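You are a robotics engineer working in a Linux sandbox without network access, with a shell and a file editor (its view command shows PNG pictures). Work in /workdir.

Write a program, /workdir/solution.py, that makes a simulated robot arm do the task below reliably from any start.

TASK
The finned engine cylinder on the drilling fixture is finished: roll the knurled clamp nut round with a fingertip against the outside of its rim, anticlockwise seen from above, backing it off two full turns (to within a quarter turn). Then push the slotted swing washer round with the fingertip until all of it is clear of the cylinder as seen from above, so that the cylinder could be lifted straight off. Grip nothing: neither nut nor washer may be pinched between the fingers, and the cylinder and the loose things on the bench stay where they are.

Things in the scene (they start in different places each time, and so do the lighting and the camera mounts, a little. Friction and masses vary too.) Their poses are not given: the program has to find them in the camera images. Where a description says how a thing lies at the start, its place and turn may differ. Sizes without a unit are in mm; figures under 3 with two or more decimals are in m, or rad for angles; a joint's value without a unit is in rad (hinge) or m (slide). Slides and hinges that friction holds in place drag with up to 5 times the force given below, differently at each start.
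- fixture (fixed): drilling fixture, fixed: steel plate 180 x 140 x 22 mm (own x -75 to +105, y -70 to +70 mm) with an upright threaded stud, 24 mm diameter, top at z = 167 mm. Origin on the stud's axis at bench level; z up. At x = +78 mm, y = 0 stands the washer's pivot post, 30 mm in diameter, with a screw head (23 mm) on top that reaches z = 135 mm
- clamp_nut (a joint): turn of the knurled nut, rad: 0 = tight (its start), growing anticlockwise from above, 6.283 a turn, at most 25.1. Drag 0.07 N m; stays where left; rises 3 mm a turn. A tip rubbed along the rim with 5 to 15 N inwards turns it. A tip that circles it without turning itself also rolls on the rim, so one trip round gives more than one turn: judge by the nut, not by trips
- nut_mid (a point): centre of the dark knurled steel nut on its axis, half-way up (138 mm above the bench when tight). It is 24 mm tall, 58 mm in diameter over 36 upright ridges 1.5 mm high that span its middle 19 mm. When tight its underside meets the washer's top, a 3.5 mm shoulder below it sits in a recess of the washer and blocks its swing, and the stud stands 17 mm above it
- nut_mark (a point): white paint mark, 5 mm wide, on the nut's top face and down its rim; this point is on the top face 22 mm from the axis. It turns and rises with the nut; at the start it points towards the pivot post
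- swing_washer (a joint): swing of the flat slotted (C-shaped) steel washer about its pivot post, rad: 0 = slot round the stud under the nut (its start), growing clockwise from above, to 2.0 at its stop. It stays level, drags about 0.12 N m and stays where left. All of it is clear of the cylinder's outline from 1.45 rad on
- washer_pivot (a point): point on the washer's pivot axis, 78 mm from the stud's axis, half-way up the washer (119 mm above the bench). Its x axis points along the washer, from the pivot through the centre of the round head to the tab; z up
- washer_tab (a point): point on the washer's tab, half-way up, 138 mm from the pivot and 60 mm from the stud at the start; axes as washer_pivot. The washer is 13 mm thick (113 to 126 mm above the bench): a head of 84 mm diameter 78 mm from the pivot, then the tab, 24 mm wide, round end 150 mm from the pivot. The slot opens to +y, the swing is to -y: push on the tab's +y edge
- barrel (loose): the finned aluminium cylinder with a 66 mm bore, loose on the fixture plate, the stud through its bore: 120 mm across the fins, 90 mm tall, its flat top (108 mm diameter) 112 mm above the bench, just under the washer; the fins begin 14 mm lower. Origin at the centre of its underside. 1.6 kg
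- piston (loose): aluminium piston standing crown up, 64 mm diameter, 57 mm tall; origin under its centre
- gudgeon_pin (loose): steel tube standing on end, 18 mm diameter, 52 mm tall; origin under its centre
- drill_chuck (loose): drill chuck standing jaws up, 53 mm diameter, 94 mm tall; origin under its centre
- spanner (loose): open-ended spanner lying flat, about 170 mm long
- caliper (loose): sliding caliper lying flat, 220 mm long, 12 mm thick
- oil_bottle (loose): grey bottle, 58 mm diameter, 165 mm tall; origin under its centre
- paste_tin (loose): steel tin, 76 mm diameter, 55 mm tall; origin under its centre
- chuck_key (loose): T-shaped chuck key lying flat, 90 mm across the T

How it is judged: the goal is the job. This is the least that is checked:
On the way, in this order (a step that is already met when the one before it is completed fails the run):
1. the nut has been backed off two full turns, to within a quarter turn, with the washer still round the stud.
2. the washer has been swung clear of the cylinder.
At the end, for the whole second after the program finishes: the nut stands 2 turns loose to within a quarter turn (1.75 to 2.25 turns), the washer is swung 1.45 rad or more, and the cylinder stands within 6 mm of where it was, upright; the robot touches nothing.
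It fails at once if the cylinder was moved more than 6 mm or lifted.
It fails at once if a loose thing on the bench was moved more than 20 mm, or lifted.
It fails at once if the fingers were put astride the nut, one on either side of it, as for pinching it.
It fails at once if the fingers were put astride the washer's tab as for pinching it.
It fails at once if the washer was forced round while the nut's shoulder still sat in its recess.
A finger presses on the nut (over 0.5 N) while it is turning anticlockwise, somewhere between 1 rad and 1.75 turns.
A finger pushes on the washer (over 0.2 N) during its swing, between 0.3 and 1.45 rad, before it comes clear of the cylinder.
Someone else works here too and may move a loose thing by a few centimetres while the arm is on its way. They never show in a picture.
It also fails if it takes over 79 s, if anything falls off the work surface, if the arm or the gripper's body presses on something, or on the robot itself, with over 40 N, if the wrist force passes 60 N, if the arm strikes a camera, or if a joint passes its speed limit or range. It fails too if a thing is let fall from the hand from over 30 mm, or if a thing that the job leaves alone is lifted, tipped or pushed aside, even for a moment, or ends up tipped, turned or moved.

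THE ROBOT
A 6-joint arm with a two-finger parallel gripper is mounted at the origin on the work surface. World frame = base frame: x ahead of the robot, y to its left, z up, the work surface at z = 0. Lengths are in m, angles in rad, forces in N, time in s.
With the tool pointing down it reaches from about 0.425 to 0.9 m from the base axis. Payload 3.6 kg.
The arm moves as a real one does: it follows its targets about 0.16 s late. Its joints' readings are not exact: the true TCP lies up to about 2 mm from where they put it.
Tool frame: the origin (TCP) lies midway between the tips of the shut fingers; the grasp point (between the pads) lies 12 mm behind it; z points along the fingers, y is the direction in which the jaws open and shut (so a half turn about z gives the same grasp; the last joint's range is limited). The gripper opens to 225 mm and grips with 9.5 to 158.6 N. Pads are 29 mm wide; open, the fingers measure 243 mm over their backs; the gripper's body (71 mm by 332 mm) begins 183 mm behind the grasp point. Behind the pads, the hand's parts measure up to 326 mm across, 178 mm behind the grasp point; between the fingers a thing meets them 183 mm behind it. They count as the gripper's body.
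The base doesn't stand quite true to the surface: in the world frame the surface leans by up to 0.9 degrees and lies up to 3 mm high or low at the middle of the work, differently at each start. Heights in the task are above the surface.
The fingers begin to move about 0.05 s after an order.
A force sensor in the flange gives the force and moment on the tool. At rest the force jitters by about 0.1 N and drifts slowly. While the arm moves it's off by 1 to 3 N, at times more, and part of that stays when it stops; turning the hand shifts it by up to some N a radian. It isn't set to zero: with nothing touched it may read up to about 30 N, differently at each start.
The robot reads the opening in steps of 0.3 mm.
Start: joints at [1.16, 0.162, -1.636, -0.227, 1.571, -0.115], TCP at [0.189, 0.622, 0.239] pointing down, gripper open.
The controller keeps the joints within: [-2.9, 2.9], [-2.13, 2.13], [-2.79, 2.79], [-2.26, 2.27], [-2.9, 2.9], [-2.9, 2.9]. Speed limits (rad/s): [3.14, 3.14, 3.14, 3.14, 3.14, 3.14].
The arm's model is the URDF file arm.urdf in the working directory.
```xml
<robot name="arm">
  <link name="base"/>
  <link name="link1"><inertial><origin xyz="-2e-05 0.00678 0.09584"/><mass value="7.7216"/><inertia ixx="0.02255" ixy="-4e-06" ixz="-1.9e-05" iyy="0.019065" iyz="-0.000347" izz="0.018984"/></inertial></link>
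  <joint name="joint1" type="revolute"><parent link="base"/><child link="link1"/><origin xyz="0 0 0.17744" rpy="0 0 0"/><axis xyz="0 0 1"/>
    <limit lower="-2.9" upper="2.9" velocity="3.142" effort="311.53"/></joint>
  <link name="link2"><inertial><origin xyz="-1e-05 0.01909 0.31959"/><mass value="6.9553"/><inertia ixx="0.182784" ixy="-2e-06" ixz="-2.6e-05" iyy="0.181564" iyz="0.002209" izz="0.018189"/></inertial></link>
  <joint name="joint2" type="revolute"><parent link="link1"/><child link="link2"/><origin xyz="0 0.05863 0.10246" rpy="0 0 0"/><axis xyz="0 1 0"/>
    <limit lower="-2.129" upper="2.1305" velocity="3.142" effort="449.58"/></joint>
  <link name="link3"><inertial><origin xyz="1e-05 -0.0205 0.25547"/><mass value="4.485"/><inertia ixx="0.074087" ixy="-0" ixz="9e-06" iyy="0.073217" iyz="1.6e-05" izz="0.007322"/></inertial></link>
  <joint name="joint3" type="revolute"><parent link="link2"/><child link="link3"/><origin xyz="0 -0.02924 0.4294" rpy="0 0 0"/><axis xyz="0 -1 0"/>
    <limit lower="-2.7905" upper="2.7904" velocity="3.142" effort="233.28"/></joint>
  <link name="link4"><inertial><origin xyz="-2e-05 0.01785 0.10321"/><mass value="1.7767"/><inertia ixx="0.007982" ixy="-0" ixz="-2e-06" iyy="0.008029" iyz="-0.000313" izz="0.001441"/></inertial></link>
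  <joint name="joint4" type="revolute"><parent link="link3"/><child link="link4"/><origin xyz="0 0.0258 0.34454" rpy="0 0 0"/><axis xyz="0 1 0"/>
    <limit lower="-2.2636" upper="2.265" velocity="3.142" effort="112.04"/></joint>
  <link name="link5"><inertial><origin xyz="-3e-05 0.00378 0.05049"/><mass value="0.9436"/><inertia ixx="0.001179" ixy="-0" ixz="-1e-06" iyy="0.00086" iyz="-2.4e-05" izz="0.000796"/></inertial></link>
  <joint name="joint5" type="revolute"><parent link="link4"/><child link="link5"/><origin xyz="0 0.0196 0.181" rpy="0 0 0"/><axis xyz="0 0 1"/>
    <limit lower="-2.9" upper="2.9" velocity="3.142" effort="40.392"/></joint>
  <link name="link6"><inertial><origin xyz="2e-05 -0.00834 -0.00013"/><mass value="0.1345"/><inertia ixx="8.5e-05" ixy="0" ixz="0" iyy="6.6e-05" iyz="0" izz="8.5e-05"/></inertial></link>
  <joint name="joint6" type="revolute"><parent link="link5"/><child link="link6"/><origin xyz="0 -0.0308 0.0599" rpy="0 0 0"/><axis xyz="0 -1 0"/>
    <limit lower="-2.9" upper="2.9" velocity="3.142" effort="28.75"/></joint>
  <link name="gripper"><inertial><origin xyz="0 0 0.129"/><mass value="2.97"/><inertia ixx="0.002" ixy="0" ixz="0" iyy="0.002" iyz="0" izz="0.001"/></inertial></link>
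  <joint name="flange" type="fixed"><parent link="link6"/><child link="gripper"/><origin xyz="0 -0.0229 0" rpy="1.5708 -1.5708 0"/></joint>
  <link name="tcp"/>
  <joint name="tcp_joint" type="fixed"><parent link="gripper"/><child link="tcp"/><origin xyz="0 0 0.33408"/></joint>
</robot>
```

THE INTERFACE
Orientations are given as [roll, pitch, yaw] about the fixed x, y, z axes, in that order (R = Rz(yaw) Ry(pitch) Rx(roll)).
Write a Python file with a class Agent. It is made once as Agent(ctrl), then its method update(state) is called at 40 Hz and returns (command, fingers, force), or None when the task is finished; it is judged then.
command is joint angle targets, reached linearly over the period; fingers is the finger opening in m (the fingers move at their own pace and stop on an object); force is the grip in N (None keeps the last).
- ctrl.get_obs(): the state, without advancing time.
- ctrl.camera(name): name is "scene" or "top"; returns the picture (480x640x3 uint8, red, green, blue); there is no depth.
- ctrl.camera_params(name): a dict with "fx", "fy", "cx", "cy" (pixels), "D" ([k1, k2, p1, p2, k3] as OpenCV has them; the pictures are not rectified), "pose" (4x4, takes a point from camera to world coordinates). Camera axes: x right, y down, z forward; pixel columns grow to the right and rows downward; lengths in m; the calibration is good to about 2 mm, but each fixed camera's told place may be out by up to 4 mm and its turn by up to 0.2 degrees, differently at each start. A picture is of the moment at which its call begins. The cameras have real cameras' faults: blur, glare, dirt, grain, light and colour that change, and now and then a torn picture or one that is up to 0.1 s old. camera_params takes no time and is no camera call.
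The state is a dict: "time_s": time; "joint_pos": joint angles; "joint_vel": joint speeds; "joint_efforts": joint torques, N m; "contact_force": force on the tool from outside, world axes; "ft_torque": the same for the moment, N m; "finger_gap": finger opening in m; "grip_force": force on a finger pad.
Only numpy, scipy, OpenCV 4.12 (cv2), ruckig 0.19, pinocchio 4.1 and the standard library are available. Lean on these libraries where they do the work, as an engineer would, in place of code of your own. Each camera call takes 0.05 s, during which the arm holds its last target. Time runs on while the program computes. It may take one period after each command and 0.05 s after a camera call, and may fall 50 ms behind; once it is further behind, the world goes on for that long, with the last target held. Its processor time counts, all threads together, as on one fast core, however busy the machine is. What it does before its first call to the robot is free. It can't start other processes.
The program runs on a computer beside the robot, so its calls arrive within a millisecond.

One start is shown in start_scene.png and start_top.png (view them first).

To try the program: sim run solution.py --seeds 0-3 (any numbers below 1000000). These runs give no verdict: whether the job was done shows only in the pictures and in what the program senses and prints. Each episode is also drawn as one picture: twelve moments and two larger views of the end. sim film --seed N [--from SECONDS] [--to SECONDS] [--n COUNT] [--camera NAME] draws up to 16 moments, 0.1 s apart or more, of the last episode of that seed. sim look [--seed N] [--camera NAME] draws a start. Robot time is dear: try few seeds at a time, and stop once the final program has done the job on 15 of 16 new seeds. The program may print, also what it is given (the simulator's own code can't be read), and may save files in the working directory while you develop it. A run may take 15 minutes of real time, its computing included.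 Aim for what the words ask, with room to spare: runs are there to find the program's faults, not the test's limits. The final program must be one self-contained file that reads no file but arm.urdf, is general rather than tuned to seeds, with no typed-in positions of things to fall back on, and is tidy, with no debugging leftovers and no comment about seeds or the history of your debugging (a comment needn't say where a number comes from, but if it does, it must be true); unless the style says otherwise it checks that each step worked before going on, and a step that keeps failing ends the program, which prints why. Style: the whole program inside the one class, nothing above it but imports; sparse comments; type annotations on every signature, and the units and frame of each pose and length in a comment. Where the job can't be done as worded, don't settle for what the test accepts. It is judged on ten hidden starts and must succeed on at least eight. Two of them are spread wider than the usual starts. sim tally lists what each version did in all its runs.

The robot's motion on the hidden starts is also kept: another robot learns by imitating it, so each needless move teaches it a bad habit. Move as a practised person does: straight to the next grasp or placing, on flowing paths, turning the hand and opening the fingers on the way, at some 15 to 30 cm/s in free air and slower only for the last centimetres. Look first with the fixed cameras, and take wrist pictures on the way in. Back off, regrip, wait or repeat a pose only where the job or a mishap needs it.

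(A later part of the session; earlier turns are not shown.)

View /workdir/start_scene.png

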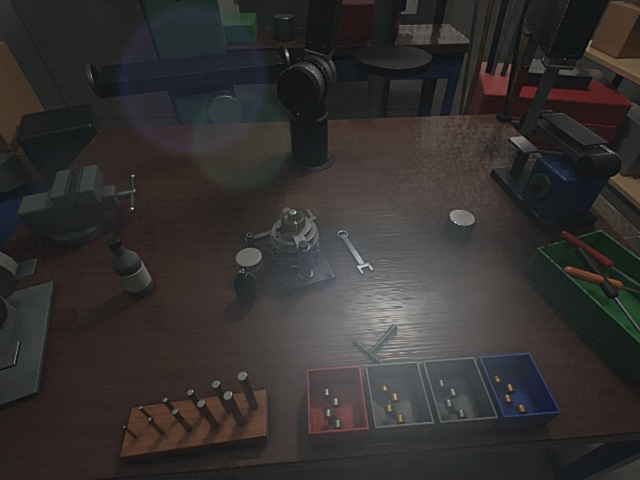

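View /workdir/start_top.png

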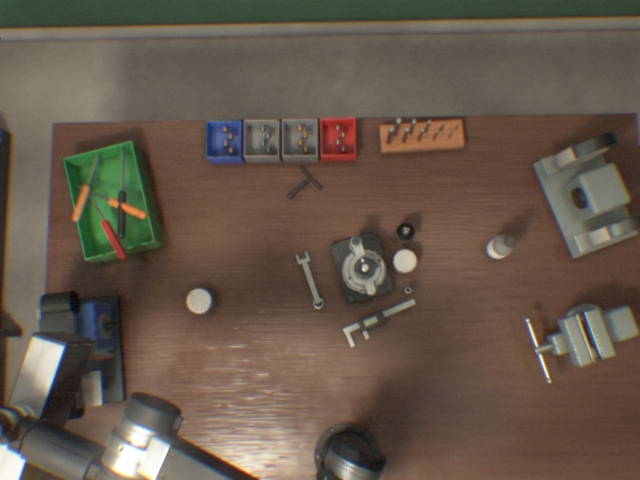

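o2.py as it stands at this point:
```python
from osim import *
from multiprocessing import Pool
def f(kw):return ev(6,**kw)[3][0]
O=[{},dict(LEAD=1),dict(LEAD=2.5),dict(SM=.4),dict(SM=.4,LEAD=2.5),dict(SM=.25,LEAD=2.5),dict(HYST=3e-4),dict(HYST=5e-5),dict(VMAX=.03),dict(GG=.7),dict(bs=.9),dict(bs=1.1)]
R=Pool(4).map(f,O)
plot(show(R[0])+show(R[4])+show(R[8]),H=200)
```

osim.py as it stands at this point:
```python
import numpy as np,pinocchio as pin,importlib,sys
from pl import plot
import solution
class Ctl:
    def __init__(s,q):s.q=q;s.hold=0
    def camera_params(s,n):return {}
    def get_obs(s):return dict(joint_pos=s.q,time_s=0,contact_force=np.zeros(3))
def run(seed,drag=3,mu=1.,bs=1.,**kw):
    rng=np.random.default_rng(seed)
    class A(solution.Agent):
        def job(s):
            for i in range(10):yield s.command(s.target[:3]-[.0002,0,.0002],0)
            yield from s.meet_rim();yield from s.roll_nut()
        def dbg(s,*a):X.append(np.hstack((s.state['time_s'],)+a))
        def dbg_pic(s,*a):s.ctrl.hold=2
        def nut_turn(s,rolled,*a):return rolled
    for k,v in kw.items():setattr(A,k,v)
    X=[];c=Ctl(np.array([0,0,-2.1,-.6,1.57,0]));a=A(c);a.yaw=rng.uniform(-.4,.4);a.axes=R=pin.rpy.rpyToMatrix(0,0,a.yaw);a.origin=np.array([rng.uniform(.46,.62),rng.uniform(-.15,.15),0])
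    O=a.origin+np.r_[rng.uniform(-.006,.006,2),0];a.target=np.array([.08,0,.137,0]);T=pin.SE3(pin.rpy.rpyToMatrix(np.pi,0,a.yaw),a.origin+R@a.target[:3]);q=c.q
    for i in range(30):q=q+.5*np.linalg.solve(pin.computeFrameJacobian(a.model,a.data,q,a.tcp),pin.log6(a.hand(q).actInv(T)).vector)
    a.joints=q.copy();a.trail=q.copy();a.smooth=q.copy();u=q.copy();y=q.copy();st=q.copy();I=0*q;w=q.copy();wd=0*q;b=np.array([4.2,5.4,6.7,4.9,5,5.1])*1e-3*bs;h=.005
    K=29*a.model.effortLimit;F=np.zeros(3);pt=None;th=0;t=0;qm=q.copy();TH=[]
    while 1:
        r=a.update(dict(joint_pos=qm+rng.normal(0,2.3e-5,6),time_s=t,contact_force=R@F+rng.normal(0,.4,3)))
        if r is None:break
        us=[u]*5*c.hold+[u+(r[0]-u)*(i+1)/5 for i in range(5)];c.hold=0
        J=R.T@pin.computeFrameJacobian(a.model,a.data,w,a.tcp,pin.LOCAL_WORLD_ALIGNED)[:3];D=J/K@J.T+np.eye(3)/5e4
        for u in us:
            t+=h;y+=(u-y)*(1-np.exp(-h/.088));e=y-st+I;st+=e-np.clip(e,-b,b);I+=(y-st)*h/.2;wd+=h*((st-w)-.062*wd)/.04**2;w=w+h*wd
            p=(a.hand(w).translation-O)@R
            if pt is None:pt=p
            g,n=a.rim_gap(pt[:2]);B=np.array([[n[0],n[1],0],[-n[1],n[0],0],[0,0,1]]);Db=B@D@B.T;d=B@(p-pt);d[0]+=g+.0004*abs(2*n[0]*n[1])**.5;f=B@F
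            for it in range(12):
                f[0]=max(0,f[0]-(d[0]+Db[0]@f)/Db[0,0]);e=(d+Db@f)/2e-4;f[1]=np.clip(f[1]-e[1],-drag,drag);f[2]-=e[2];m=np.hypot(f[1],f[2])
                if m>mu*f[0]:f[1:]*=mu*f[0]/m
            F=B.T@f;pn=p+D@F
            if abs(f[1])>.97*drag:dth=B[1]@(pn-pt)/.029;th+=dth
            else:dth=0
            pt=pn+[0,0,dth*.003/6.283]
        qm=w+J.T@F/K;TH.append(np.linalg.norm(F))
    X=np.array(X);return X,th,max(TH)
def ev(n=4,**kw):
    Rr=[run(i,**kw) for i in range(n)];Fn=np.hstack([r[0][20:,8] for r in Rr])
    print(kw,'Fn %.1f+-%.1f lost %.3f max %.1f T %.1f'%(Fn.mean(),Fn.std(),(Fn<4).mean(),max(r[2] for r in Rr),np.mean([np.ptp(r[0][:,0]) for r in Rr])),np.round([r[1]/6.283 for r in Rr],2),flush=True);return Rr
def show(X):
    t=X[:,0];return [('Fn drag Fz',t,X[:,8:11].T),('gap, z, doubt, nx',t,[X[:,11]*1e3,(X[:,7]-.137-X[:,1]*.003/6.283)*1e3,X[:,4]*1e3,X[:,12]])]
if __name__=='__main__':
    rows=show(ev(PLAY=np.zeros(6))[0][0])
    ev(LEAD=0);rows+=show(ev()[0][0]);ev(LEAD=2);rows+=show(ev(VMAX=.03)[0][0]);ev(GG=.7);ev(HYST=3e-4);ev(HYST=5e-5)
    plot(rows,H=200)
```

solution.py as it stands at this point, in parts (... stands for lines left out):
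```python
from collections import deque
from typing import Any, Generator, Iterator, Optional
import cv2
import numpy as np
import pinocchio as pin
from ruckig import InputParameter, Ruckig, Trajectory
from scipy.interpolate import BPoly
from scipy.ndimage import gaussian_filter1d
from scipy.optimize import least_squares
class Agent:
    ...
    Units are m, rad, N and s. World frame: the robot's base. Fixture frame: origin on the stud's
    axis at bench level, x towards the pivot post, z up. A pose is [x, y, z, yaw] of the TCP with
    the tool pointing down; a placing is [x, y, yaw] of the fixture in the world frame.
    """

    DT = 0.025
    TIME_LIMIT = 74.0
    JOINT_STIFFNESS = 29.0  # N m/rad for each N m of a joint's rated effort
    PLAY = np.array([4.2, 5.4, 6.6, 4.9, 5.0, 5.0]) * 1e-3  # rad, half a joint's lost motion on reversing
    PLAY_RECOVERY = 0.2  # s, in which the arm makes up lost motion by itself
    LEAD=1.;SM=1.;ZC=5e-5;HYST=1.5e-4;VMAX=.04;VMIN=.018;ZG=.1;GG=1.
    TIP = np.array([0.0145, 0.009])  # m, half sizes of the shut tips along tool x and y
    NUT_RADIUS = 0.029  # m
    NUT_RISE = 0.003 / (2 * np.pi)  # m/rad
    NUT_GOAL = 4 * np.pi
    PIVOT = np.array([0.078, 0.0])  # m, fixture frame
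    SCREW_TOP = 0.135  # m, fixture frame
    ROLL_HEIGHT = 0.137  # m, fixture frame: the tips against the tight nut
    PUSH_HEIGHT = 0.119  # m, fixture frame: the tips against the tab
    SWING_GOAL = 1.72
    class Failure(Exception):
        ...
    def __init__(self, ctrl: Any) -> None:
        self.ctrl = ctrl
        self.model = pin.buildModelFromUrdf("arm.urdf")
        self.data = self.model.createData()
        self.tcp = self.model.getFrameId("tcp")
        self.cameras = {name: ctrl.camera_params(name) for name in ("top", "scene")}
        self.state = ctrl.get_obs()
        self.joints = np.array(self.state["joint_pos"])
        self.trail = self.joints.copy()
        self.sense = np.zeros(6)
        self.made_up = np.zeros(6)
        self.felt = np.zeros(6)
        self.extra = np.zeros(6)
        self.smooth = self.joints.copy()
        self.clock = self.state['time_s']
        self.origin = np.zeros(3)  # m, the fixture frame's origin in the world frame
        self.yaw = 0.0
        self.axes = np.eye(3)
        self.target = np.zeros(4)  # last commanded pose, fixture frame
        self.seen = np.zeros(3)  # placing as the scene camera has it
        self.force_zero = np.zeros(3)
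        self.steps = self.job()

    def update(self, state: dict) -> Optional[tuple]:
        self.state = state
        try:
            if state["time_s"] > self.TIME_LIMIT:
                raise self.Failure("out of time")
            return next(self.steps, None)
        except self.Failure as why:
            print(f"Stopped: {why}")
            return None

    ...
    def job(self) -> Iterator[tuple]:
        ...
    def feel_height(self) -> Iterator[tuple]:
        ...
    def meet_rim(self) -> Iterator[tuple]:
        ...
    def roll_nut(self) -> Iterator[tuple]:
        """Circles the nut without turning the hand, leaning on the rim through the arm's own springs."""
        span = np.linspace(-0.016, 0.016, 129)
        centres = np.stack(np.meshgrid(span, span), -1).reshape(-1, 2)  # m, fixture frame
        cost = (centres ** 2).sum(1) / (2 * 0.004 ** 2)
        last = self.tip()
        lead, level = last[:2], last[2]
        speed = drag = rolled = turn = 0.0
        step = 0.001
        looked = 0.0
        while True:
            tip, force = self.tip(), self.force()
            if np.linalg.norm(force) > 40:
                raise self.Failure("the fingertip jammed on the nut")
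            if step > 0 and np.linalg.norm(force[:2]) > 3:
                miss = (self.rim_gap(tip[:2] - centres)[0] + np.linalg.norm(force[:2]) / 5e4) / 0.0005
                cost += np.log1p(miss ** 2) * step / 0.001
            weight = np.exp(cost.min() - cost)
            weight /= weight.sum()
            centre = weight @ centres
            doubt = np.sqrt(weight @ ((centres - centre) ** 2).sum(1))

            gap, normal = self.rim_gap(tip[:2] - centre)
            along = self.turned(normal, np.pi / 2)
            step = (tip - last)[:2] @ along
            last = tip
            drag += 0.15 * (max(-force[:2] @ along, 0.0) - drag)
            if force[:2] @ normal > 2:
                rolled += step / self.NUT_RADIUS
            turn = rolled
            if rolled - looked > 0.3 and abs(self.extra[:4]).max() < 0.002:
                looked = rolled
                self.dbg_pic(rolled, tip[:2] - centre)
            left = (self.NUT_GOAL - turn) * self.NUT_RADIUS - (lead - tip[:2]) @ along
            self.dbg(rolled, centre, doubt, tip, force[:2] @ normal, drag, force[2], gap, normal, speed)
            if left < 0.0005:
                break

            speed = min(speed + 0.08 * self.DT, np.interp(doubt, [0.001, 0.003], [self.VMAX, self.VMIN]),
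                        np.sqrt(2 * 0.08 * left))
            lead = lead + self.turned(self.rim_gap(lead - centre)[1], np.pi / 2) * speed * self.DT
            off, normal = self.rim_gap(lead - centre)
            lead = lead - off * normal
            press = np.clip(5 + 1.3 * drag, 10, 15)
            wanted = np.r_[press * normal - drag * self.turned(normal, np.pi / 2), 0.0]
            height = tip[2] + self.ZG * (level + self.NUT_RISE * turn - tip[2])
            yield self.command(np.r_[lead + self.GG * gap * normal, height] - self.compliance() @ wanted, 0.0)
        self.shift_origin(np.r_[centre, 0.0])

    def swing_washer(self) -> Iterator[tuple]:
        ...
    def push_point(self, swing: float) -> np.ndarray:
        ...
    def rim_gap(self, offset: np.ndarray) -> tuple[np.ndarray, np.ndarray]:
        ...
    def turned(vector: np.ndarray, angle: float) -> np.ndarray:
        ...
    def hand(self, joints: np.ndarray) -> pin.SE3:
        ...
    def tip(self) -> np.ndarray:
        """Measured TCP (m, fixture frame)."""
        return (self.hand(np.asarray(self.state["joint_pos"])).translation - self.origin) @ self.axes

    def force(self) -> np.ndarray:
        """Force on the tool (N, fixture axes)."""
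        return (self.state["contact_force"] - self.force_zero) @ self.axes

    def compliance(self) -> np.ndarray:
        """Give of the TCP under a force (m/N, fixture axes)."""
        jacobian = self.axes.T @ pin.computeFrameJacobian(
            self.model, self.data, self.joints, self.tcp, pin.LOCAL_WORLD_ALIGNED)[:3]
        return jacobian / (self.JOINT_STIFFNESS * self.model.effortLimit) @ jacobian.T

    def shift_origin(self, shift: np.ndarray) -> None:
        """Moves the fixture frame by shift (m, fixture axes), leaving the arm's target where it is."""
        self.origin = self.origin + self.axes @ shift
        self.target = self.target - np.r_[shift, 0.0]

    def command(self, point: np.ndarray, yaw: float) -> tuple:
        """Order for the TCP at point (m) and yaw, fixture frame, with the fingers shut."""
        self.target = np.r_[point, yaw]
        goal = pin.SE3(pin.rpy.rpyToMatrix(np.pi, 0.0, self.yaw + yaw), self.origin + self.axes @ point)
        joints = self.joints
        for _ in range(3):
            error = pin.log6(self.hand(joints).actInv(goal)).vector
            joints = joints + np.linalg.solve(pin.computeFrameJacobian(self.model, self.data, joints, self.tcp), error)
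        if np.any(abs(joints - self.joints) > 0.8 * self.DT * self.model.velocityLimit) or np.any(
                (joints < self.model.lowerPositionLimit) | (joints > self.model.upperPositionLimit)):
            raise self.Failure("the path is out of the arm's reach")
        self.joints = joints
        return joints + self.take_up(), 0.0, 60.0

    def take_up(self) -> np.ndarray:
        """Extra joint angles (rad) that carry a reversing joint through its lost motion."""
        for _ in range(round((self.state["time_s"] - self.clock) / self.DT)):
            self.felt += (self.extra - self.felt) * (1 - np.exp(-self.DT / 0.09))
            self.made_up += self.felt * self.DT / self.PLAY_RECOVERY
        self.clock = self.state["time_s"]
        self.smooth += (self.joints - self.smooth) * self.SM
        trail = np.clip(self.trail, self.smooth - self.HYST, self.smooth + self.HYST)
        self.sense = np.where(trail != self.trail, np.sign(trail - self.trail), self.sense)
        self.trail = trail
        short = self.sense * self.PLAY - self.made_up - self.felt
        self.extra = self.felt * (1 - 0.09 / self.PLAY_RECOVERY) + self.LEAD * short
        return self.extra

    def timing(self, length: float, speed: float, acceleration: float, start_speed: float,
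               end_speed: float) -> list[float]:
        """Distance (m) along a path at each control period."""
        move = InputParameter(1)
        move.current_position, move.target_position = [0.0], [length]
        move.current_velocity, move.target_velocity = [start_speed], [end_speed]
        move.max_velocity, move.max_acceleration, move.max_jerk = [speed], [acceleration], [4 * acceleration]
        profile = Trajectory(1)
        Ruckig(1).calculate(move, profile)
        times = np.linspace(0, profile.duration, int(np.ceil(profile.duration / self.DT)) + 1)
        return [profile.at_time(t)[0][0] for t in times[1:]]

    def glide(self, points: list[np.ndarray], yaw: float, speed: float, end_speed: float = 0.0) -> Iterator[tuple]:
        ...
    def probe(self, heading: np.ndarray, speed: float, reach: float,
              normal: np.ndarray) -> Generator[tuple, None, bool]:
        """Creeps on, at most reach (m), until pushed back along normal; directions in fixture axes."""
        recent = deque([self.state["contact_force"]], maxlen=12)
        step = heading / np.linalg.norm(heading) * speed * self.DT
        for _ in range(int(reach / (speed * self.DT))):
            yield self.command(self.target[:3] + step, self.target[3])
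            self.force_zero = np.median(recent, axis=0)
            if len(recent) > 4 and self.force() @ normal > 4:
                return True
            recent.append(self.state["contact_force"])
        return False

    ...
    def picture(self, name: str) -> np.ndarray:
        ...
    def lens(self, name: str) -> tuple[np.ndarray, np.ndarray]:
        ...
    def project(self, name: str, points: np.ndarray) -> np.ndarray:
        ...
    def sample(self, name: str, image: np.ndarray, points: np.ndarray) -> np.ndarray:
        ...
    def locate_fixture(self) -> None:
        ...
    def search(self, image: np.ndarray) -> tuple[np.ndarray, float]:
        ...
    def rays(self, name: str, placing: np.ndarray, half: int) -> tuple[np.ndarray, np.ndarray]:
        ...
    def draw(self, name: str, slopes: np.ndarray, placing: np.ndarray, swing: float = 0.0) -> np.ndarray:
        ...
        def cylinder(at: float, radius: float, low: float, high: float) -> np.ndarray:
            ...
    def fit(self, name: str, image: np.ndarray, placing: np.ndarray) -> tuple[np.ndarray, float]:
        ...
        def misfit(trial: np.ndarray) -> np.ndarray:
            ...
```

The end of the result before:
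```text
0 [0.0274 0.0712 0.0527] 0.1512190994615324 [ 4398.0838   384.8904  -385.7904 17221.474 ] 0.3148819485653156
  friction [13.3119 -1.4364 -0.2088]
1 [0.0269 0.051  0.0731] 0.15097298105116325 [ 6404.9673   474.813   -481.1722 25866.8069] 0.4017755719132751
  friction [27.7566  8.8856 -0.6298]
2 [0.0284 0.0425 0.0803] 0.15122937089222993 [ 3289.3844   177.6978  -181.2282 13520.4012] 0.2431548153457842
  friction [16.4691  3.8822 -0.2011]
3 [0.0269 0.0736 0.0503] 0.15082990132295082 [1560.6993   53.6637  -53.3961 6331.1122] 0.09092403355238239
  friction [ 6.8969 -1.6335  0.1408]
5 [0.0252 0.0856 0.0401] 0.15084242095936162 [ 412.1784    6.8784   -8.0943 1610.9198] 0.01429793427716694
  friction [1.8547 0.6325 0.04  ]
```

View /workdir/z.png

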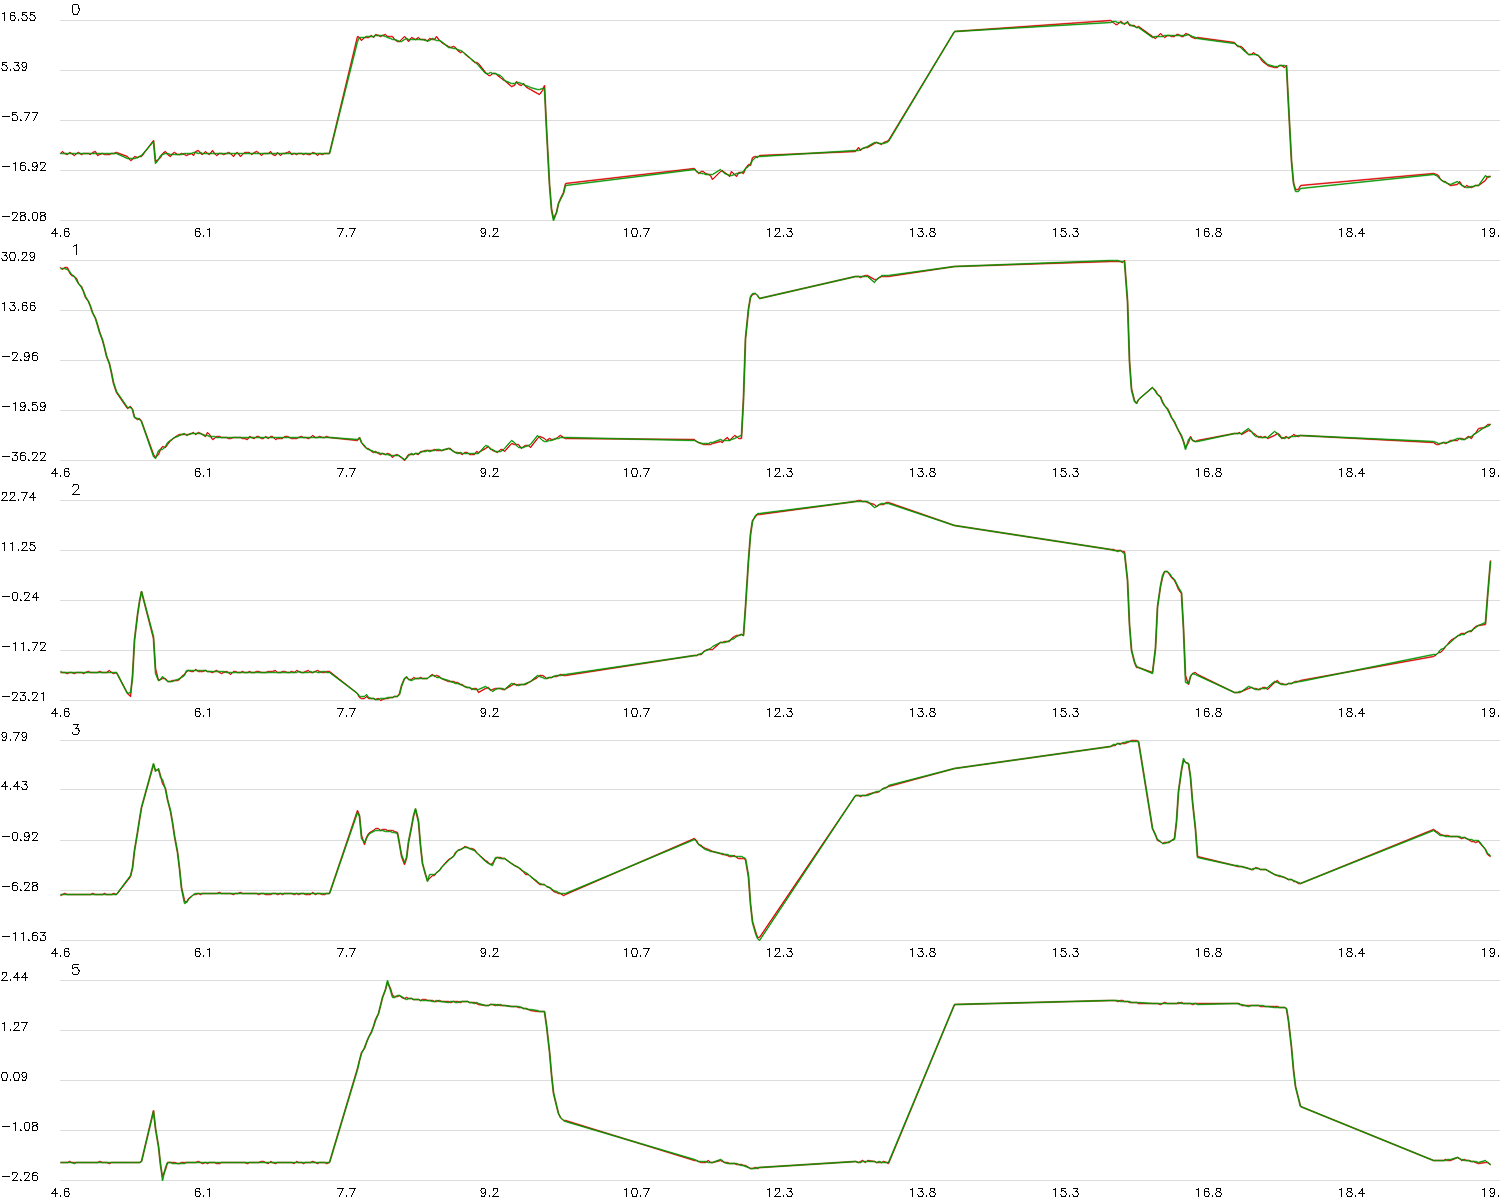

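```bash
cd /workdir; python3 - <<'E'
s=open('solution.py').read()
a=s.index('    JOINT_STIFFNESS');b=s.index('    TIP = np')
s=s[:a]+'''    # The joint servos, as identified from their effort readings
    SERVO_STIFFNESS = np.array([4420.0, 6390.0, 3310.0, 1590.0, 570.0, 410.0])  # N m/rad
    SERVO_DAMPING = np.array([385.0, 478.0, 180.0, 54.0, 20.0, 7.5])  # N m s/rad
    SERVO_LAG = 0.0625  # s, twice in series, after a delay of one period
    JOINT_FRICTION = np.array([13.3, 28.0, 16.6, 6.85, 2.2, 1.85])  # N m
    HYST=1.5e-4;VMAX=.04;VMIN=.018;ZG=.1;GG=1.;SM=1.;KF=0.;TILT=0.;OB=.3;FS=1.;KZ=0.
'''+s[b:]
a=s.index('        self.trail = self.joints.copy()');b=s.index('        self.origin = np.zeros(3)')
s=s[:a]+'''        self.sent = deque([self.joints] * 2, maxlen=2)
        self.lagged = np.array([self.joints] * 2)
        self.clock = self.state["time_s"]
        self.wound = np.zeros(6)  # N m, held in the servos' integrators
        self.trail = self.joints
        self.smooth = self.joints.copy()
        self.sense = np.zeros(6)
'''+s[b:]
a=s.index('    def take_up');b=s.index('    def timing')
s=s[:a]+'''    def watch_servos(self) -> None:
        """Replays the targets through the servos' lag to tell from the efforts what their integrators hold."""
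        fine = self.DT / 5
        for _ in range(round((self.state["time_s"] - self.clock) / self.DT)):
            for target in np.linspace(*self.sent, 6)[1:]:
                self.lagged += (np.array([target, self.lagged[0]]) - self.lagged) * fine / self.SERVO_LAG
            self.sent.append(self.order)
        self.clock = self.state["time_s"]
        joints = np.asarray(self.state["joint_pos"])
        rate = (self.lagged[0] - self.lagged[1]) / self.SERVO_LAG
        wound = (self.state["joint_efforts"] - pin.computeGeneralizedGravity(self.model, self.data, joints)
                 - self.SERVO_STIFFNESS * (self.lagged[1] - joints)
                 - self.SERVO_DAMPING * (rate - self.state["joint_vel"]))
        self.wound += self.OB * (wound - self.wound)

    def lean(self, reaction: np.ndarray) -> np.ndarray:
        """Extra joint angles (rad) that overcome the joints' friction and a reaction (N, fixture axes) on the tips."""
        jacobian = pin.computeFrameJacobian(self.model, self.data, self.joints, self.tcp, pin.LOCAL_WORLD_ALIGNED)
        torque = self.FS * self.JOINT_FRICTION * self.sense - jacobian[:3].T @ self.axes @ reaction - self.wound
        return torque / self.SERVO_STIFFNESS

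'''+s[b:]
a=s.index('    def compliance');b=s.index('    def shift_origin');s=s[:a]+s[b:]
s=s.replace("        self.clock = self.state[\"time_s\"]\n        self.wound = ","        self.order = self.joints\n        self.clock = self.state[\"time_s\"]\n        self.wound = ")
s=s.replace("        self.state = state\n","        self.state = state\n        self.watch_servos()\n")
s=s.replace("point: np.ndarray, yaw: float) -> tuple:","point: np.ndarray, yaw: float, reaction: Optional[np.ndarray] = None) -> tuple:")
s=s.replace('''        return joints + self.take_up(), 0.0, 60.0
''','''        self.smooth += self.SM * (joints - self.smooth)
        trail = np.clip(self.trail, self.smooth - self.HYST, self.smooth + self.HYST)
        self.sense = np.where(trail != self.trail, np.sign(trail - self.trail), self.sense)
        self.trail = trail
        self.order = joints if reaction is None else joints + self.lean(reaction)
        return self.order, 0.0, 60.0
''')
s=s.replace("height] - self.compliance() @ wanted, 0.0)","height], 0.0, wanted)")
s=s.replace(" and abs(self.extra[:4]).max() < 0.002","")
s=s.replace("wanted = np.r_[press * normal - drag * self.turned(normal, np.pi / 2), 0.0]","wanted = np.r_[(press + self.KF * (press - pressed)) * normal - drag * self.turned(normal, np.pi / 2), -self.KZ * force[2]]")
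s=s.replace("            if force[:2] @ normal > 2:","            pressed = force[:2] @ normal\n            if pressed > 2:")
s=s.replace("yield self.command(self.target[:3] + step, self.target[3])","yield self.command(self.target[:3] + step, self.target[3], np.zeros(3))")
open('solution.py','w').write(s)

s=open('osim.py').read()
a=s.index("    a.joints=q.copy()");b=s.index("    X=np.array(X);return")
s=s[:a]+'''    a.joints=q.copy();a.trail=q.copy();a.smooth=q.copy();a.order=q.copy();a.sent.extend([q.copy()]*2);a.lagged[:]=q
    m=a.model;dd=m.createData();kp=14.2*m.effortLimit;kd=np.array([385,478,180,53.5,20,7.5]);fr=np.array([13.3,28.1,16.6,6.85,2.2,1.87])*bs;h=.005
    u=q.copy();y1=q.copy();y=q.copy();I=0*q;v=0*q;t=0;th=0;F=np.zeros(3);eff=0*q;TH=[];lam=np.zeros(9);buf=[q.copy()]*5;ins=rng.uniform(.0002,.0015,4);sp=np.zeros(2);bias=np.zeros(3)
    while 1:
        bias+=-bias*.02+rng.normal(0,.12,3)
        r=a.update(dict(joint_pos=q+rng.normal(0,2.3e-5,6),joint_vel=v+rng.normal(0,1e-3,6),joint_efforts=eff+pin.computeGeneralizedGravity(m,dd,q),time_s=t,contact_force=R@F+bias+rng.normal(0,.25,3)))
        if r is None or t>60:break
        us=[u]*5*c.hold+[u+(r[0]-u)*(i+1)/5 for i in range(5)];c.hold=0
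        J=R.T@pin.computeFrameJacobian(m,dd,q,a.tcp,pin.LOCAL_WORLD_ALIGNED)[:3];M=pin.crba(m,dd,q);M=np.triu(M)+np.triu(M,1).T+np.diag([.5,.5,.3,.1,.05,.05]);Mi=np.linalg.inv(M+np.diag(h*kd+h*h*kp))
        for u in us:
            t+=h;buf.append(u);ud=buf.pop(0);yd=(y1-y)/.0625;y=y+h*yd;y1=y1+h*(ud-y1)/.0625;yd=(y1-y)/.0625
            if np.linalg.norm(F)<5.5:I+=4*kp*(y-q)*h
            vf=Mi@(M@v+h*(kp*(y-q)+kd*yd+I))
            p=(a.hand(q).translation-O)@R;g,n=a.rim_gap(p[:2]);g+=ins[int(n[0]>0)*2+int(n[1]>0)]*abs(2*n[0]*n[1])**.7
            B=np.array([[n[0],n[1],0],[-n[1],n[0],0],[0,0,1]]);G=np.vstack([np.eye(6),B@J]);W=h*G@Mi@G.T;w0=G@vf;w0[6]+=g/(h+.01);w0[8]-=w0[7]*0+(B[1]@J@v)*.003/.182
            W[6,6]+=1/5e4/(h+.01);W[7,7]+=2e-5;W[8,8]+=2e-5
            for it in range(8):
                for i in range(6):lam[i]=min(max(lam[i]-(w0[i]+W[i]@lam)/W[i,i],-fr[i]),fr[i])
                lam[6]=max(0,lam[6]-(w0[6]+W[6]@lam)/W[6,6]);e=(w0[7:]+W[7:]@lam)/max(W[7,7],W[8,8]);lam[7]=min(max(lam[7]-e[0],-drag),drag);lam[8]-=e[1];mm=np.hypot(lam[7],lam[8])
                if mm>mu*lam[6]:lam[7:]*=mu*lam[6]/mm
            v=vf+h*Mi@G.T@lam;q=q+h*v;F=B.T@lam[6:];eff=kp*(y-q)+kd*(yd-v)+I
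            if abs(lam[7])>.97*drag:th+=h*B[1]@J@v/.029
        TH.append(np.linalg.norm(F))
'''+s[b:]
s=s.replace("s.target[:3]-[.0002,0,.0002],0)","s.target[:3]-[.0002,0,.0002],0,np.zeros(3))").replace("def dbg_pic(s,*a):s.ctrl.hold=2","def dbg_pic(s,r,*a):s.ctrl.hold=2*(abs((r+3.14)%6.283-3.14)<1.1 and r>2)")
open('osim.py','w').write(s)
E
cat > o2.py <<'E'
from osim import *
from multiprocessing import Pool
def f(kw):return ev(5,**kw)[3][0]
O=eval(sys.argv[1])
R=Pool(4).map(f,O,1)
plot(sum((show(r) for r in R[:4]),[]),H=170)
E
time OMP_NUM_THREADS=1 python3 o2.py "[{},dict(KF=.5),dict(SM=.3),dict(GG=.7),dict(VMAX=.028),dict(FS=.9),dict(KF=.5,KZ=.5),dict(HYST=4e-4)]"
```

View /workdir/z.png

```text
Stopped: the fingertip jammed on the nut
Stopped: the fingertip jammed on the nut
{'KF': 0.5} Fn 10.6+-4.1 lost 0.010 max 42.9 T 7.9 [1.88 0.63 1.97 1.94 0.69]
Stopped: the fingertip jammed on the nut
Stopped: the fingertip jammed on the nut
{'GG': 0.7} Fn 9.1+-4.6 lost 0.091 max 43.5 T 8.1 [1.69 0.51 1.84 1.7  0.66]
Stopped: the fingertip jammed on the nut
Stopped: the fingertip jammed on the nut
{} Fn 10.5+-5.4 lost 0.053 max 44.5 T 8.0 [1.76 0.58 1.98 1.87 0.67]
{'SM': 0.3} Fn 10.3+-4.8 lost 0.036 max 36.6 T 10.6 [1.82 1.93 1.96 1.88 1.92]
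Stopped: the fingertip jammed on the nut
Stopped: the fingertip jammed on the nut
Stopped: the fingertip jammed on the nut
{'FS': 0.9} Fn 10.7+-5.2 lost 0.048 max 44.3 T 6.7 [0.62 0.58 1.99 1.91 0.65]
Stopped: the fingertip jammed on the nut
{'KF': 0.5, 'KZ': 0.5} Fn 10.4+-4.0 lost 0.015 max 40.9 T 9.2 [1.91 0.63 1.98 1.94 1.92]
{'HYST': 0.0004} Fn 10.5+-4.8 lost 0.029 max 37.7 T 10.6 [1.85 1.94 1.95 1.9  1.91]
{'VMAX': 0.028} Fn 10.1+-3.9 lost 0.034 max 28.9 T 14.4 [1.92 1.99 1.97 1.85 1.89]

real	0m10.170s
user	0m33.421s
sys	0m0.187s
```

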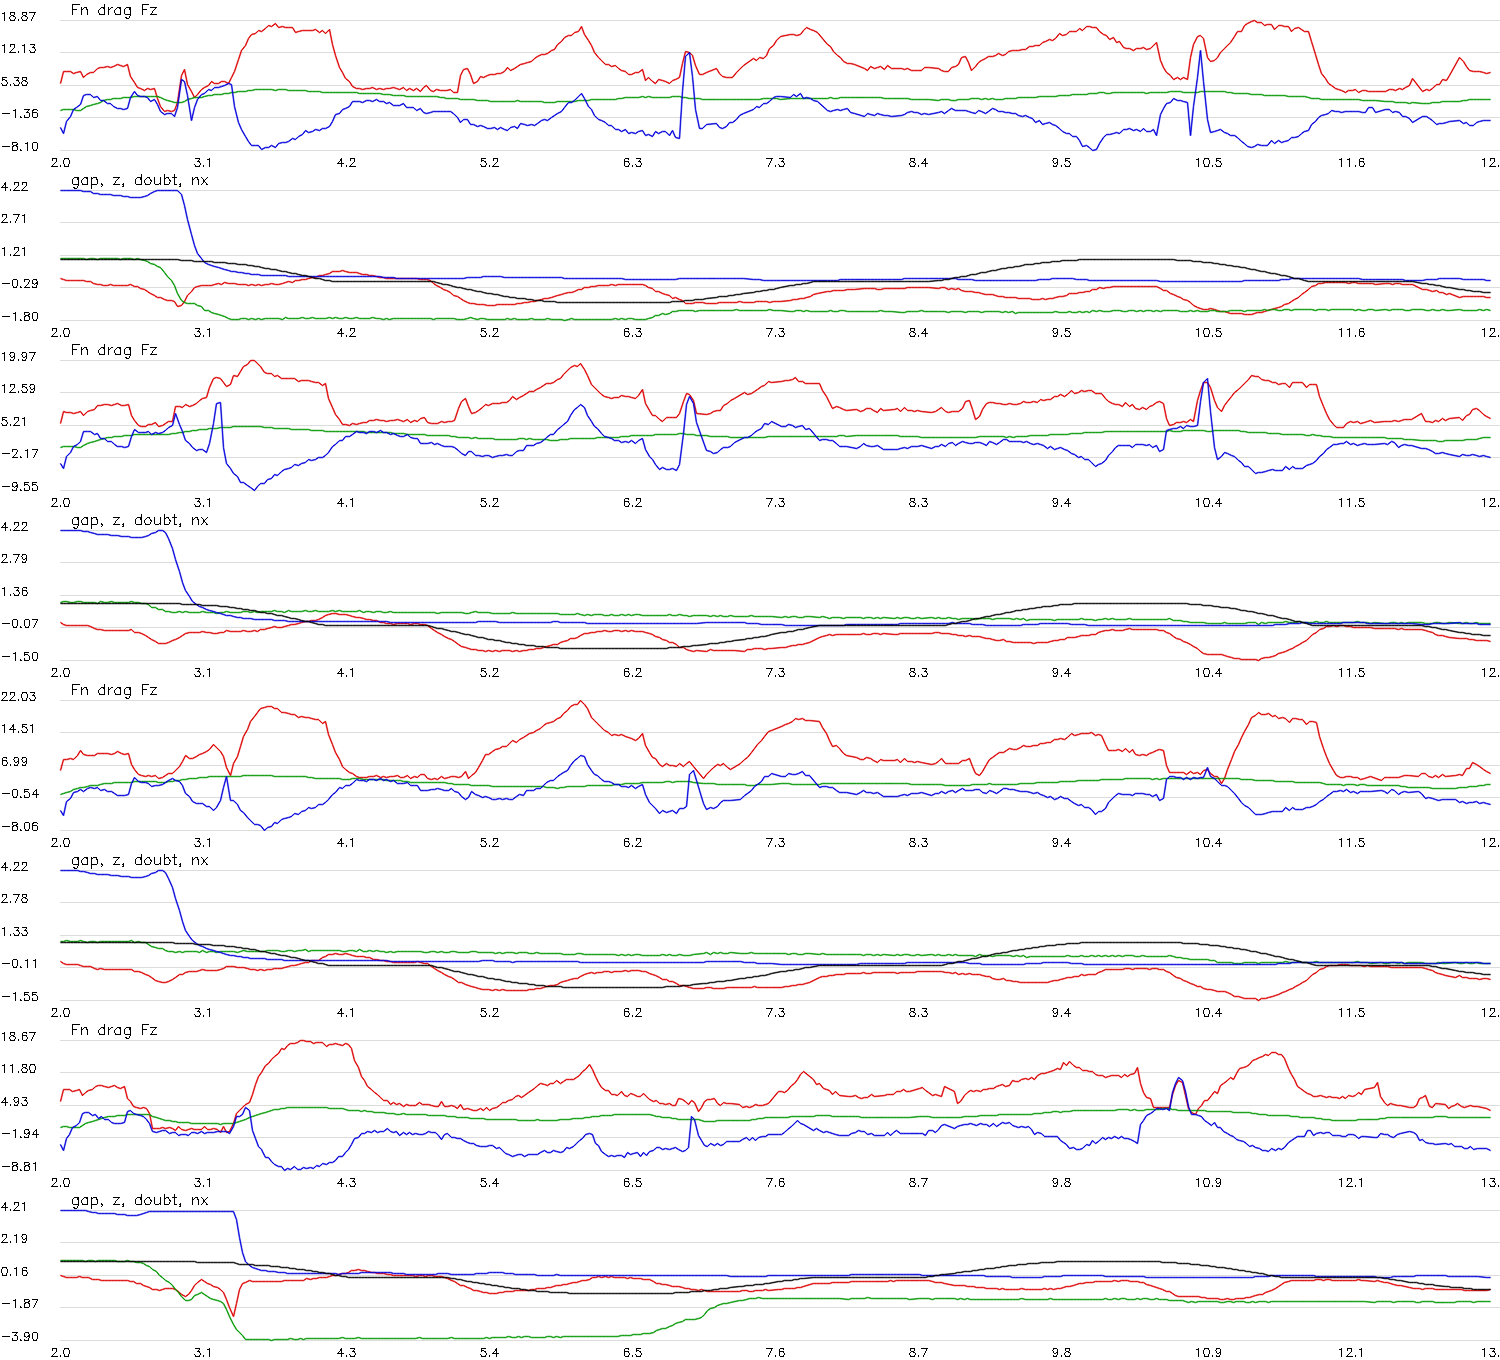

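```bash
cd /workdir; python3 - <<'E'
s=open('solution.py').read()
a=s.index('            wanted = np.r_');b=s.index('        self.shift_origin(np.r_[centre')
s=s[:a]+'''            along = self.turned(normal, np.pi / 2)
            wanted = np.r_[press * normal - drag * along, 0.0]
            smooth += self.FF * (force - smooth)
            excess = np.r_[(smooth[:2] @ normal - press) * normal, smooth[2] * self.KZ]
            height = tip[2] + self.ZG * (level + self.NUT_RISE * turn - tip[2])
            ahead = self.turned(self.rim_gap(lead - along * speed * self.AH - centre)[1], np.pi / 2)
            yield self.follow(np.r_[lead + self.GG * gap * normal, height], speed * np.r_[ahead, self.NUT_RISE / self.NUT_RADIUS], wanted, excess)
'''+s[b:]
s=s.replace("        step = 0.001\n","        step = 0.001\n        smooth = self.force()\n")
s=s.replace("    def watch_servos",'''    def follow(self, point, velocity, wanted, excess):
        self.target = np.r_[point, 0.0]
        joints = np.asarray(self.state["joint_pos"])
        hand = self.hand(joints)
        jacobian = pin.computeFrameJacobian(self.model, self.data, joints, self.tcp, pin.LOCAL_WORLD_ALIGNED)
        askew = pin.log3(pin.rpy.rpyToMatrix(np.pi, 0.0, self.yaw) @ hand.rotation.T)
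        self.joints = joints + np.linalg.solve(jacobian, np.r_[self.origin + self.axes @ point - hand.translation, askew * [self.OG, self.OG, 1]])
        rates = np.linalg.solve(jacobian, np.r_[self.axes @ velocity, askew * self.OV])
        load = jacobian[:3].T @ self.axes
        sense = np.clip(rates / self.V0 + self.KS * load @ excess / self.JOINT_FRICTION**self.PW*10**(self.PW-1), -1, 1)
        torque = self.JOINT_FRICTION * sense - load @ (wanted - self.KF * excess) - self.wound
        self.order = self.joints + torque / self.SERVO_STIFFNESS
        return self.order, 0.0, 60.0

    def watch_servos''')
s=s.replace("FS=1.;KZ=0.","FS=1.;KZ=1.;FF=.6;AH=.05;OG=.2;OV=1.;V0=.005;KS=2.;PW=1.;RY=0.").replace("KF=0.;","KF=.5;")
open('solution.py','w').write(s)
s=open('osim.py').read()
s=s.replace("a.yaw=rng.uniform(-.4,.4);","a.yaw=rng.uniform(-.4,.4)+a.RY;")
open('osim.py','w').write(s)
E
time OMP_NUM_THREADS=1 python3 o2.py "[{},dict(KS=0),dict(OG=1),dict(RY=.78),dict(VMAX=.028),dict(KF=1),dict(KF=0),dict(KS=5),dict(V0=.015),dict(V0=.002),dict(OG=0),dict(KZ=0)]"
```

View /workdir/z.png

```text
Stopped: the fingertip jammed on the nut
Stopped: the fingertip jammed on the nut
{} Fn 10.9+-3.5 lost 0.013 max 46.5 T 7.9 [1.99 0.63 1.95 1.94 0.65]
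Stopped: the fingertip jammed on the nut
Stopped: the fingertip jammed on the nut
{'KS': 0} Fn 11.2+-4.3 lost 0.028 max 44.6 T 7.9 [1.94 0.6  1.95 1.83 0.64]
Stopped: the fingertip jammed on the nut
Stopped: the fingertip jammed on the nut
{'OG': 1} Fn 10.8+-3.6 lost 0.017 max 41.0 T 7.9 [1.95 0.63 1.95 1.92 0.65]
{'RY': 0.78} Fn 10.9+-3.1 lost 0.013 max 35.8 T 10.6 [1.89 1.89 1.98 1.97 1.99]
Stopped: the fingertip jammed on the nut
Stopped: the fingertip jammed on the nut
{'KF': 1} Fn 10.9+-3.3 lost 0.012 max 47.7 T 7.9 [1.97 0.64 1.94 1.93 0.65]
Stopped: the fingertip jammed on the nut
Stopped: the fingertip jammed on the nut
{'KF': 0} Fn 11.0+-3.9 lost 0.021 max 44.6 T 7.9 [1.95 0.62 1.95 1.86 0.65]
Stopped: the fingertip jammed on the nut
Stopped: the fingertip jammed on the nut
{'VMAX': 0.028} Fn 10.6+-3.0 lost 0.011 max 41.9 T 10.6 [1.98 0.63 1.95 1.93 0.66]
Stopped: the fingertip jammed on the nut
Stopped: the fingertip jammed on the nut
{'KS': 5} Fn 10.9+-3.3 lost 0.013 max 42.3 T 7.9 [1.98 0.63 1.94 1.93 0.69]
Stopped: the fingertip jammed on the nut
Stopped: the fingertip jammed on the nut
Stopped: the fingertip jammed on the nut
{'V0': 0.015} Fn 11.1+-4.5 lost 0.055 max 45.3 T 6.6 [0.65 0.59 1.94 1.89 0.6 ]
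Stopped: the fingertip jammed on the nut
Stopped: the fingertip jammed on the nut
{'V0': 0.002} Fn 11.2+-3.3 lost 0.006 max 41.5 T 7.9 [1.99 0.63 1.95 1.94 0.69]
Stopped: the fingertip jammed on the nut
Stopped: the fingertip jammed on the nut
{'OG': 0} Fn 11.4+-3.3 lost 0.006 max 41.8 T 7.9 [1.97 0.63 1.96 1.93 0.65]
Stopped: the fingertip jammed on the nut
Stopped: the fingertip jammed on the nut
{'KZ': 0} Fn 11.0+-3.3 lost 0.001 max 45.6 T 7.9 [1.97 0.63 1.96 1.92 0.65]

real	0m12.659s
user	0m45.119s
sys	0m0.146s
```

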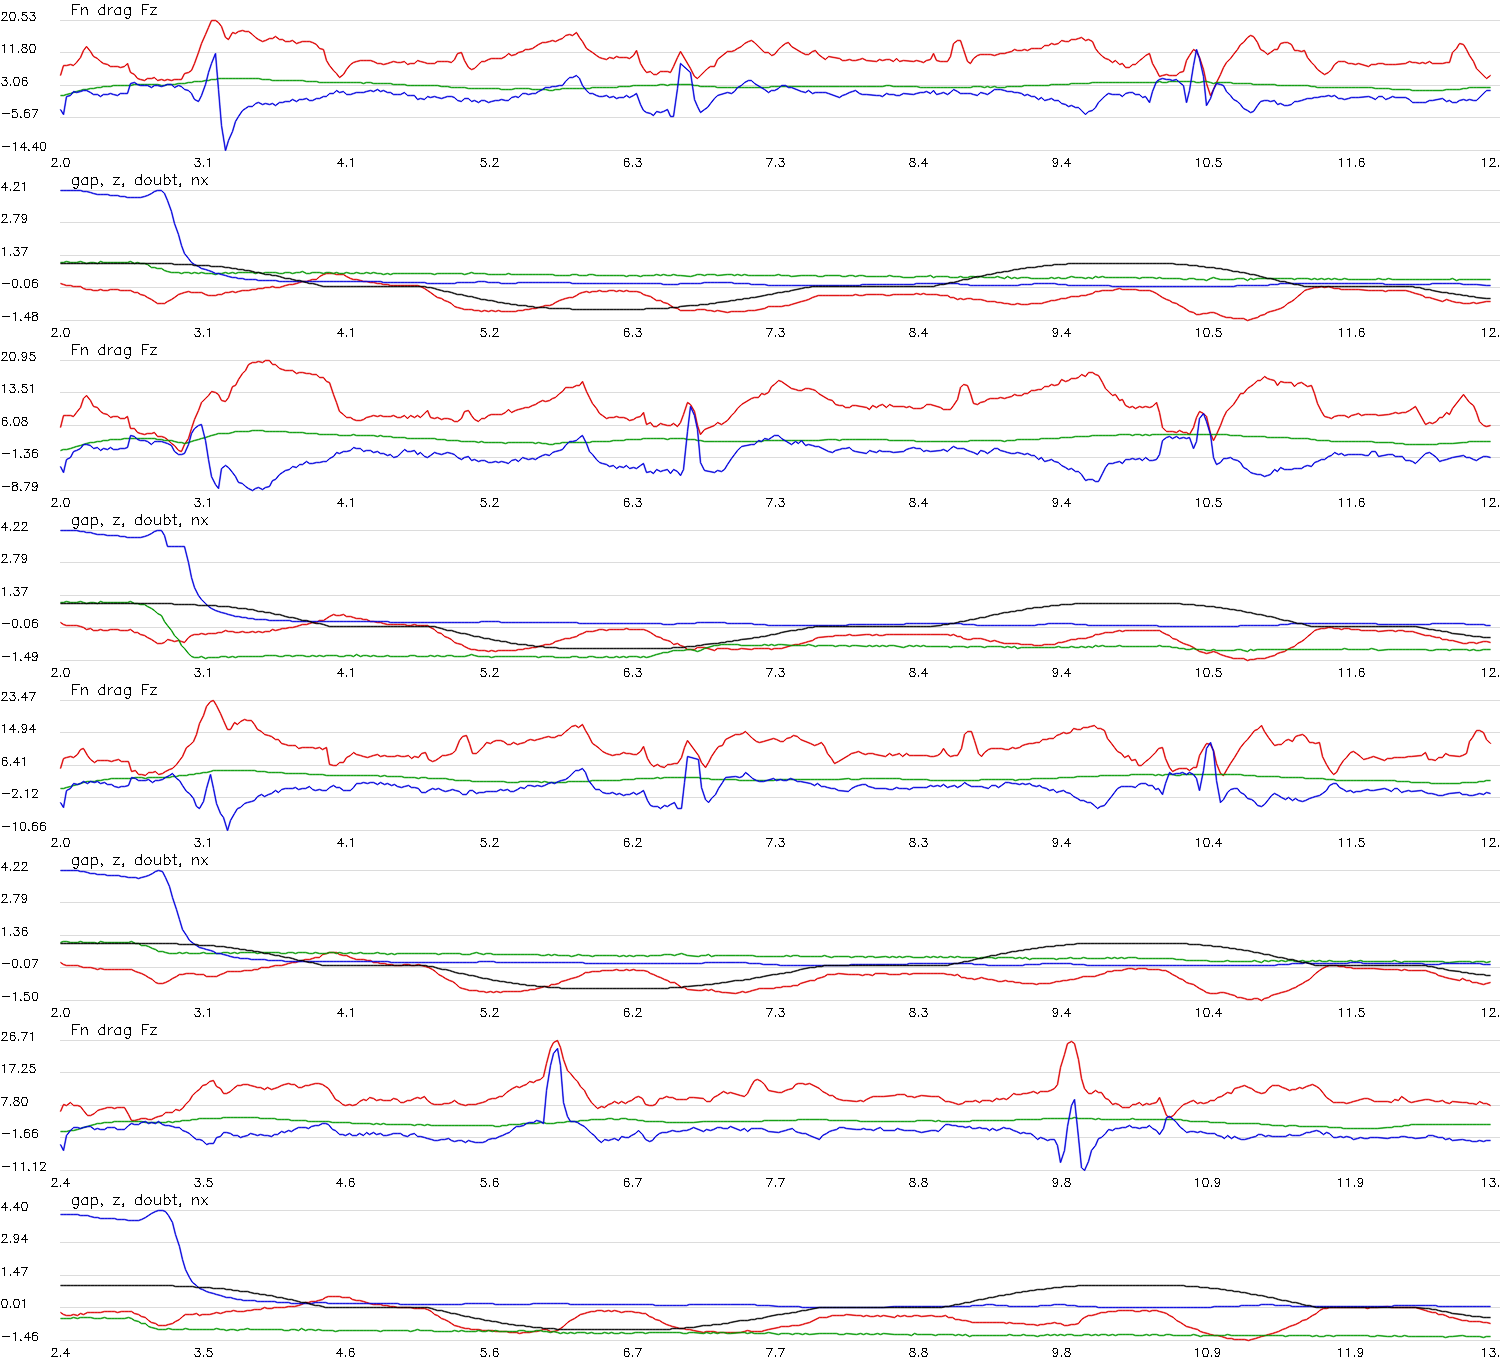

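```bash
cd /workdir; python3 - <<'E'
s=open('solution.py').read()
s=s.replace("np.linalg.norm(force) > 40","np.linalg.norm(force) > 52")
s=s.replace("speed * np.r_[ahead, self.NUT_RISE / self.NUT_RADIUS], wanted","speed * np.r_[ahead + self.BI * normal, self.NUT_RISE / self.NUT_RADIUS], wanted")
s=s.replace("                        np.sqrt(2 * 0.08 * left))","                        np.sqrt(2 * 0.08 * left), self.VMAX * (1 - self.VR * abs(radial @ self.rim_gap(lead + along * self.VA - centre)[1]) ** 8))")
s=s.replace("        smooth = self.force()\n","        smooth = self.force()\n        radial = (self.origin * [1, 1, 0] @ self.axes)[:2] / np.hypot(*self.origin[:2])\n")
s=s.replace("RY=0.","RY=0.;BI=0.;VR=0.;VA=0.")
open('solution.py','w').write(s)
E
cat > opt.py <<'E'
from osim import *
from multiprocessing import Pool
import io,contextlib
N=dict(KF=(.7,.4,0,3),KS=(3,1.5,0,12),KZ=(.4,.4,-.5,2),V0=(.003,.002,.0005,.02),AH=(.05,.04,-.1,.2),OG=(.15,.1,.03,1),OV=(1,1,0,5),PW=(1,.3,0,2),BI=(.03,.04,-.1,.3),VR=(.3,.15,0,.6),VA=(.003,.003,-.005,.012),GG=(.9,.15,.3,1.3),ZG=(.1,.05,.03,.4),FF=(.7,.2,.2,1),OB=(.3,.1,.08,.8))
K=list(N);mu,sd,lo,hi=np.array([N[k] for k in K],float).T
def f(a):
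    x,g=a;c=[];kw=dict(zip(K,x))
    with contextlib.redirect_stdout(io.StringIO()):
        for i in range(6):
            X,th,mx=run(g*6+i,drag=[2.5,4,3,8,3,5][i],mu=[1,1.2,.8,1.1,1,.9][i],**kw);Fn=X[20:,8]
            c.append((Fn.std(),mx,(Fn<4).mean(),np.ptp(X[:,0]),abs(th/6.283-2),np.ptp(X[:,7]-X[:,1]*.003/6.283)*1e3))
    c=np.array(c);m=c.mean(0);return m[0]+np.sqrt((c[:,1]**2).mean())*.25+m[2]*15+m[3]*.25+m[4]*5+m[5]*.3,m,c[:,1].max()
rng=np.random.default_rng(0);P=Pool(4)
for g in range(12):
    Xs=np.clip(mu+sd*rng.normal(size=(40,len(K))),lo,hi);Xs[0]=mu;R=P.map(f,[(x,g) for x in Xs],1);o=np.argsort([r[0] for r in R])[:10]
    print(g,'mean',round(R[0][0],2),R[0][1].round(2),round(R[0][2]),'best',round(R[o[0]][0],2),flush=True);mu=Xs[o].mean(0);sd=.6*sd+.4*Xs[o].std(0)*1.1
print({k:round(float(v),4) for k,v in zip(K,mu)});print(sd.round(4))
E
time OMP_NUM_THREADS=1 python3 opt.py
```

```text
0 mean 13.0 [ 2.49 28.13  0.   11.31  0.04  0.69] 37 best 11.39
1 mean 11.91 [2.440e+00 2.325e+01 1.000e-02 1.162e+01 6.000e-02 6.800e-01] 29 best 11.09
2 mean 10.6 [1.970e+00 2.061e+01 1.000e-02 1.179e+01 4.000e-02 7.400e-01] 22 best 10.57
3 mean 11.46 [ 2.19 22.54  0.   11.83  0.07  0.69] 30 best 11.08
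4 mean 10.74 [ 2.06 21.02  0.   11.62  0.05  0.55] 24 best 10.39
5 mean 10.82 [2.210e+00 1.976e+01 1.000e-02 1.184e+01 6.000e-02 7.100e-01] 24 best 10.46
6 mean 9.89 [ 1.89 18.51  0.   11.93  0.03  0.49] 25 best 9.89
7 mean 10.98 [ 2.24 20.74  0.   11.83  0.06  0.63] 26 best 10.59
8 mean 10.55 [ 2.06 19.77  0.   12.04  0.05  0.59] 23 best 10.32
9 mean 9.88 [ 1.83 18.03  0.   12.48  0.03  0.61] 23 best 9.72
10 mean 10.51 [2.020e+00 1.951e+01 1.000e-02 1.222e+01 4.000e-02 5.700e-01] 26 best 10.34
11 mean 9.91 [1.890e+00 1.776e+01 1.000e-02 1.257e+01 4.000e-02 4.400e-01] 21 best 9.67
{'KF': 1.4325, 'KS': 4.3376, 'KZ': 0.9386, 'V0': 0.0007, 'AH': 0.0936, 'OG': 0.0977, 'OV': 0.229, 'PW': 1.6932, 'BI': 0.026, 'VR': 0.5241, 'VA': -0.0002, 'GG': 0.7138, 'ZG': 0.0842, 'FF': 0.9176, 'OB': 0.2071}
[2.042e-01 9.261e-01 2.020e-01 2.000e-04 1.850e-02 4.210e-02 2.466e-01
 1.385e-01 1.330e-02 7.910e-02 2.200e-03 6.500e-02 3.540e-02 7.780e-02
 1.086e-01]

real	12m10.502s
user	47m57.610s
sys	0m0.812s
```

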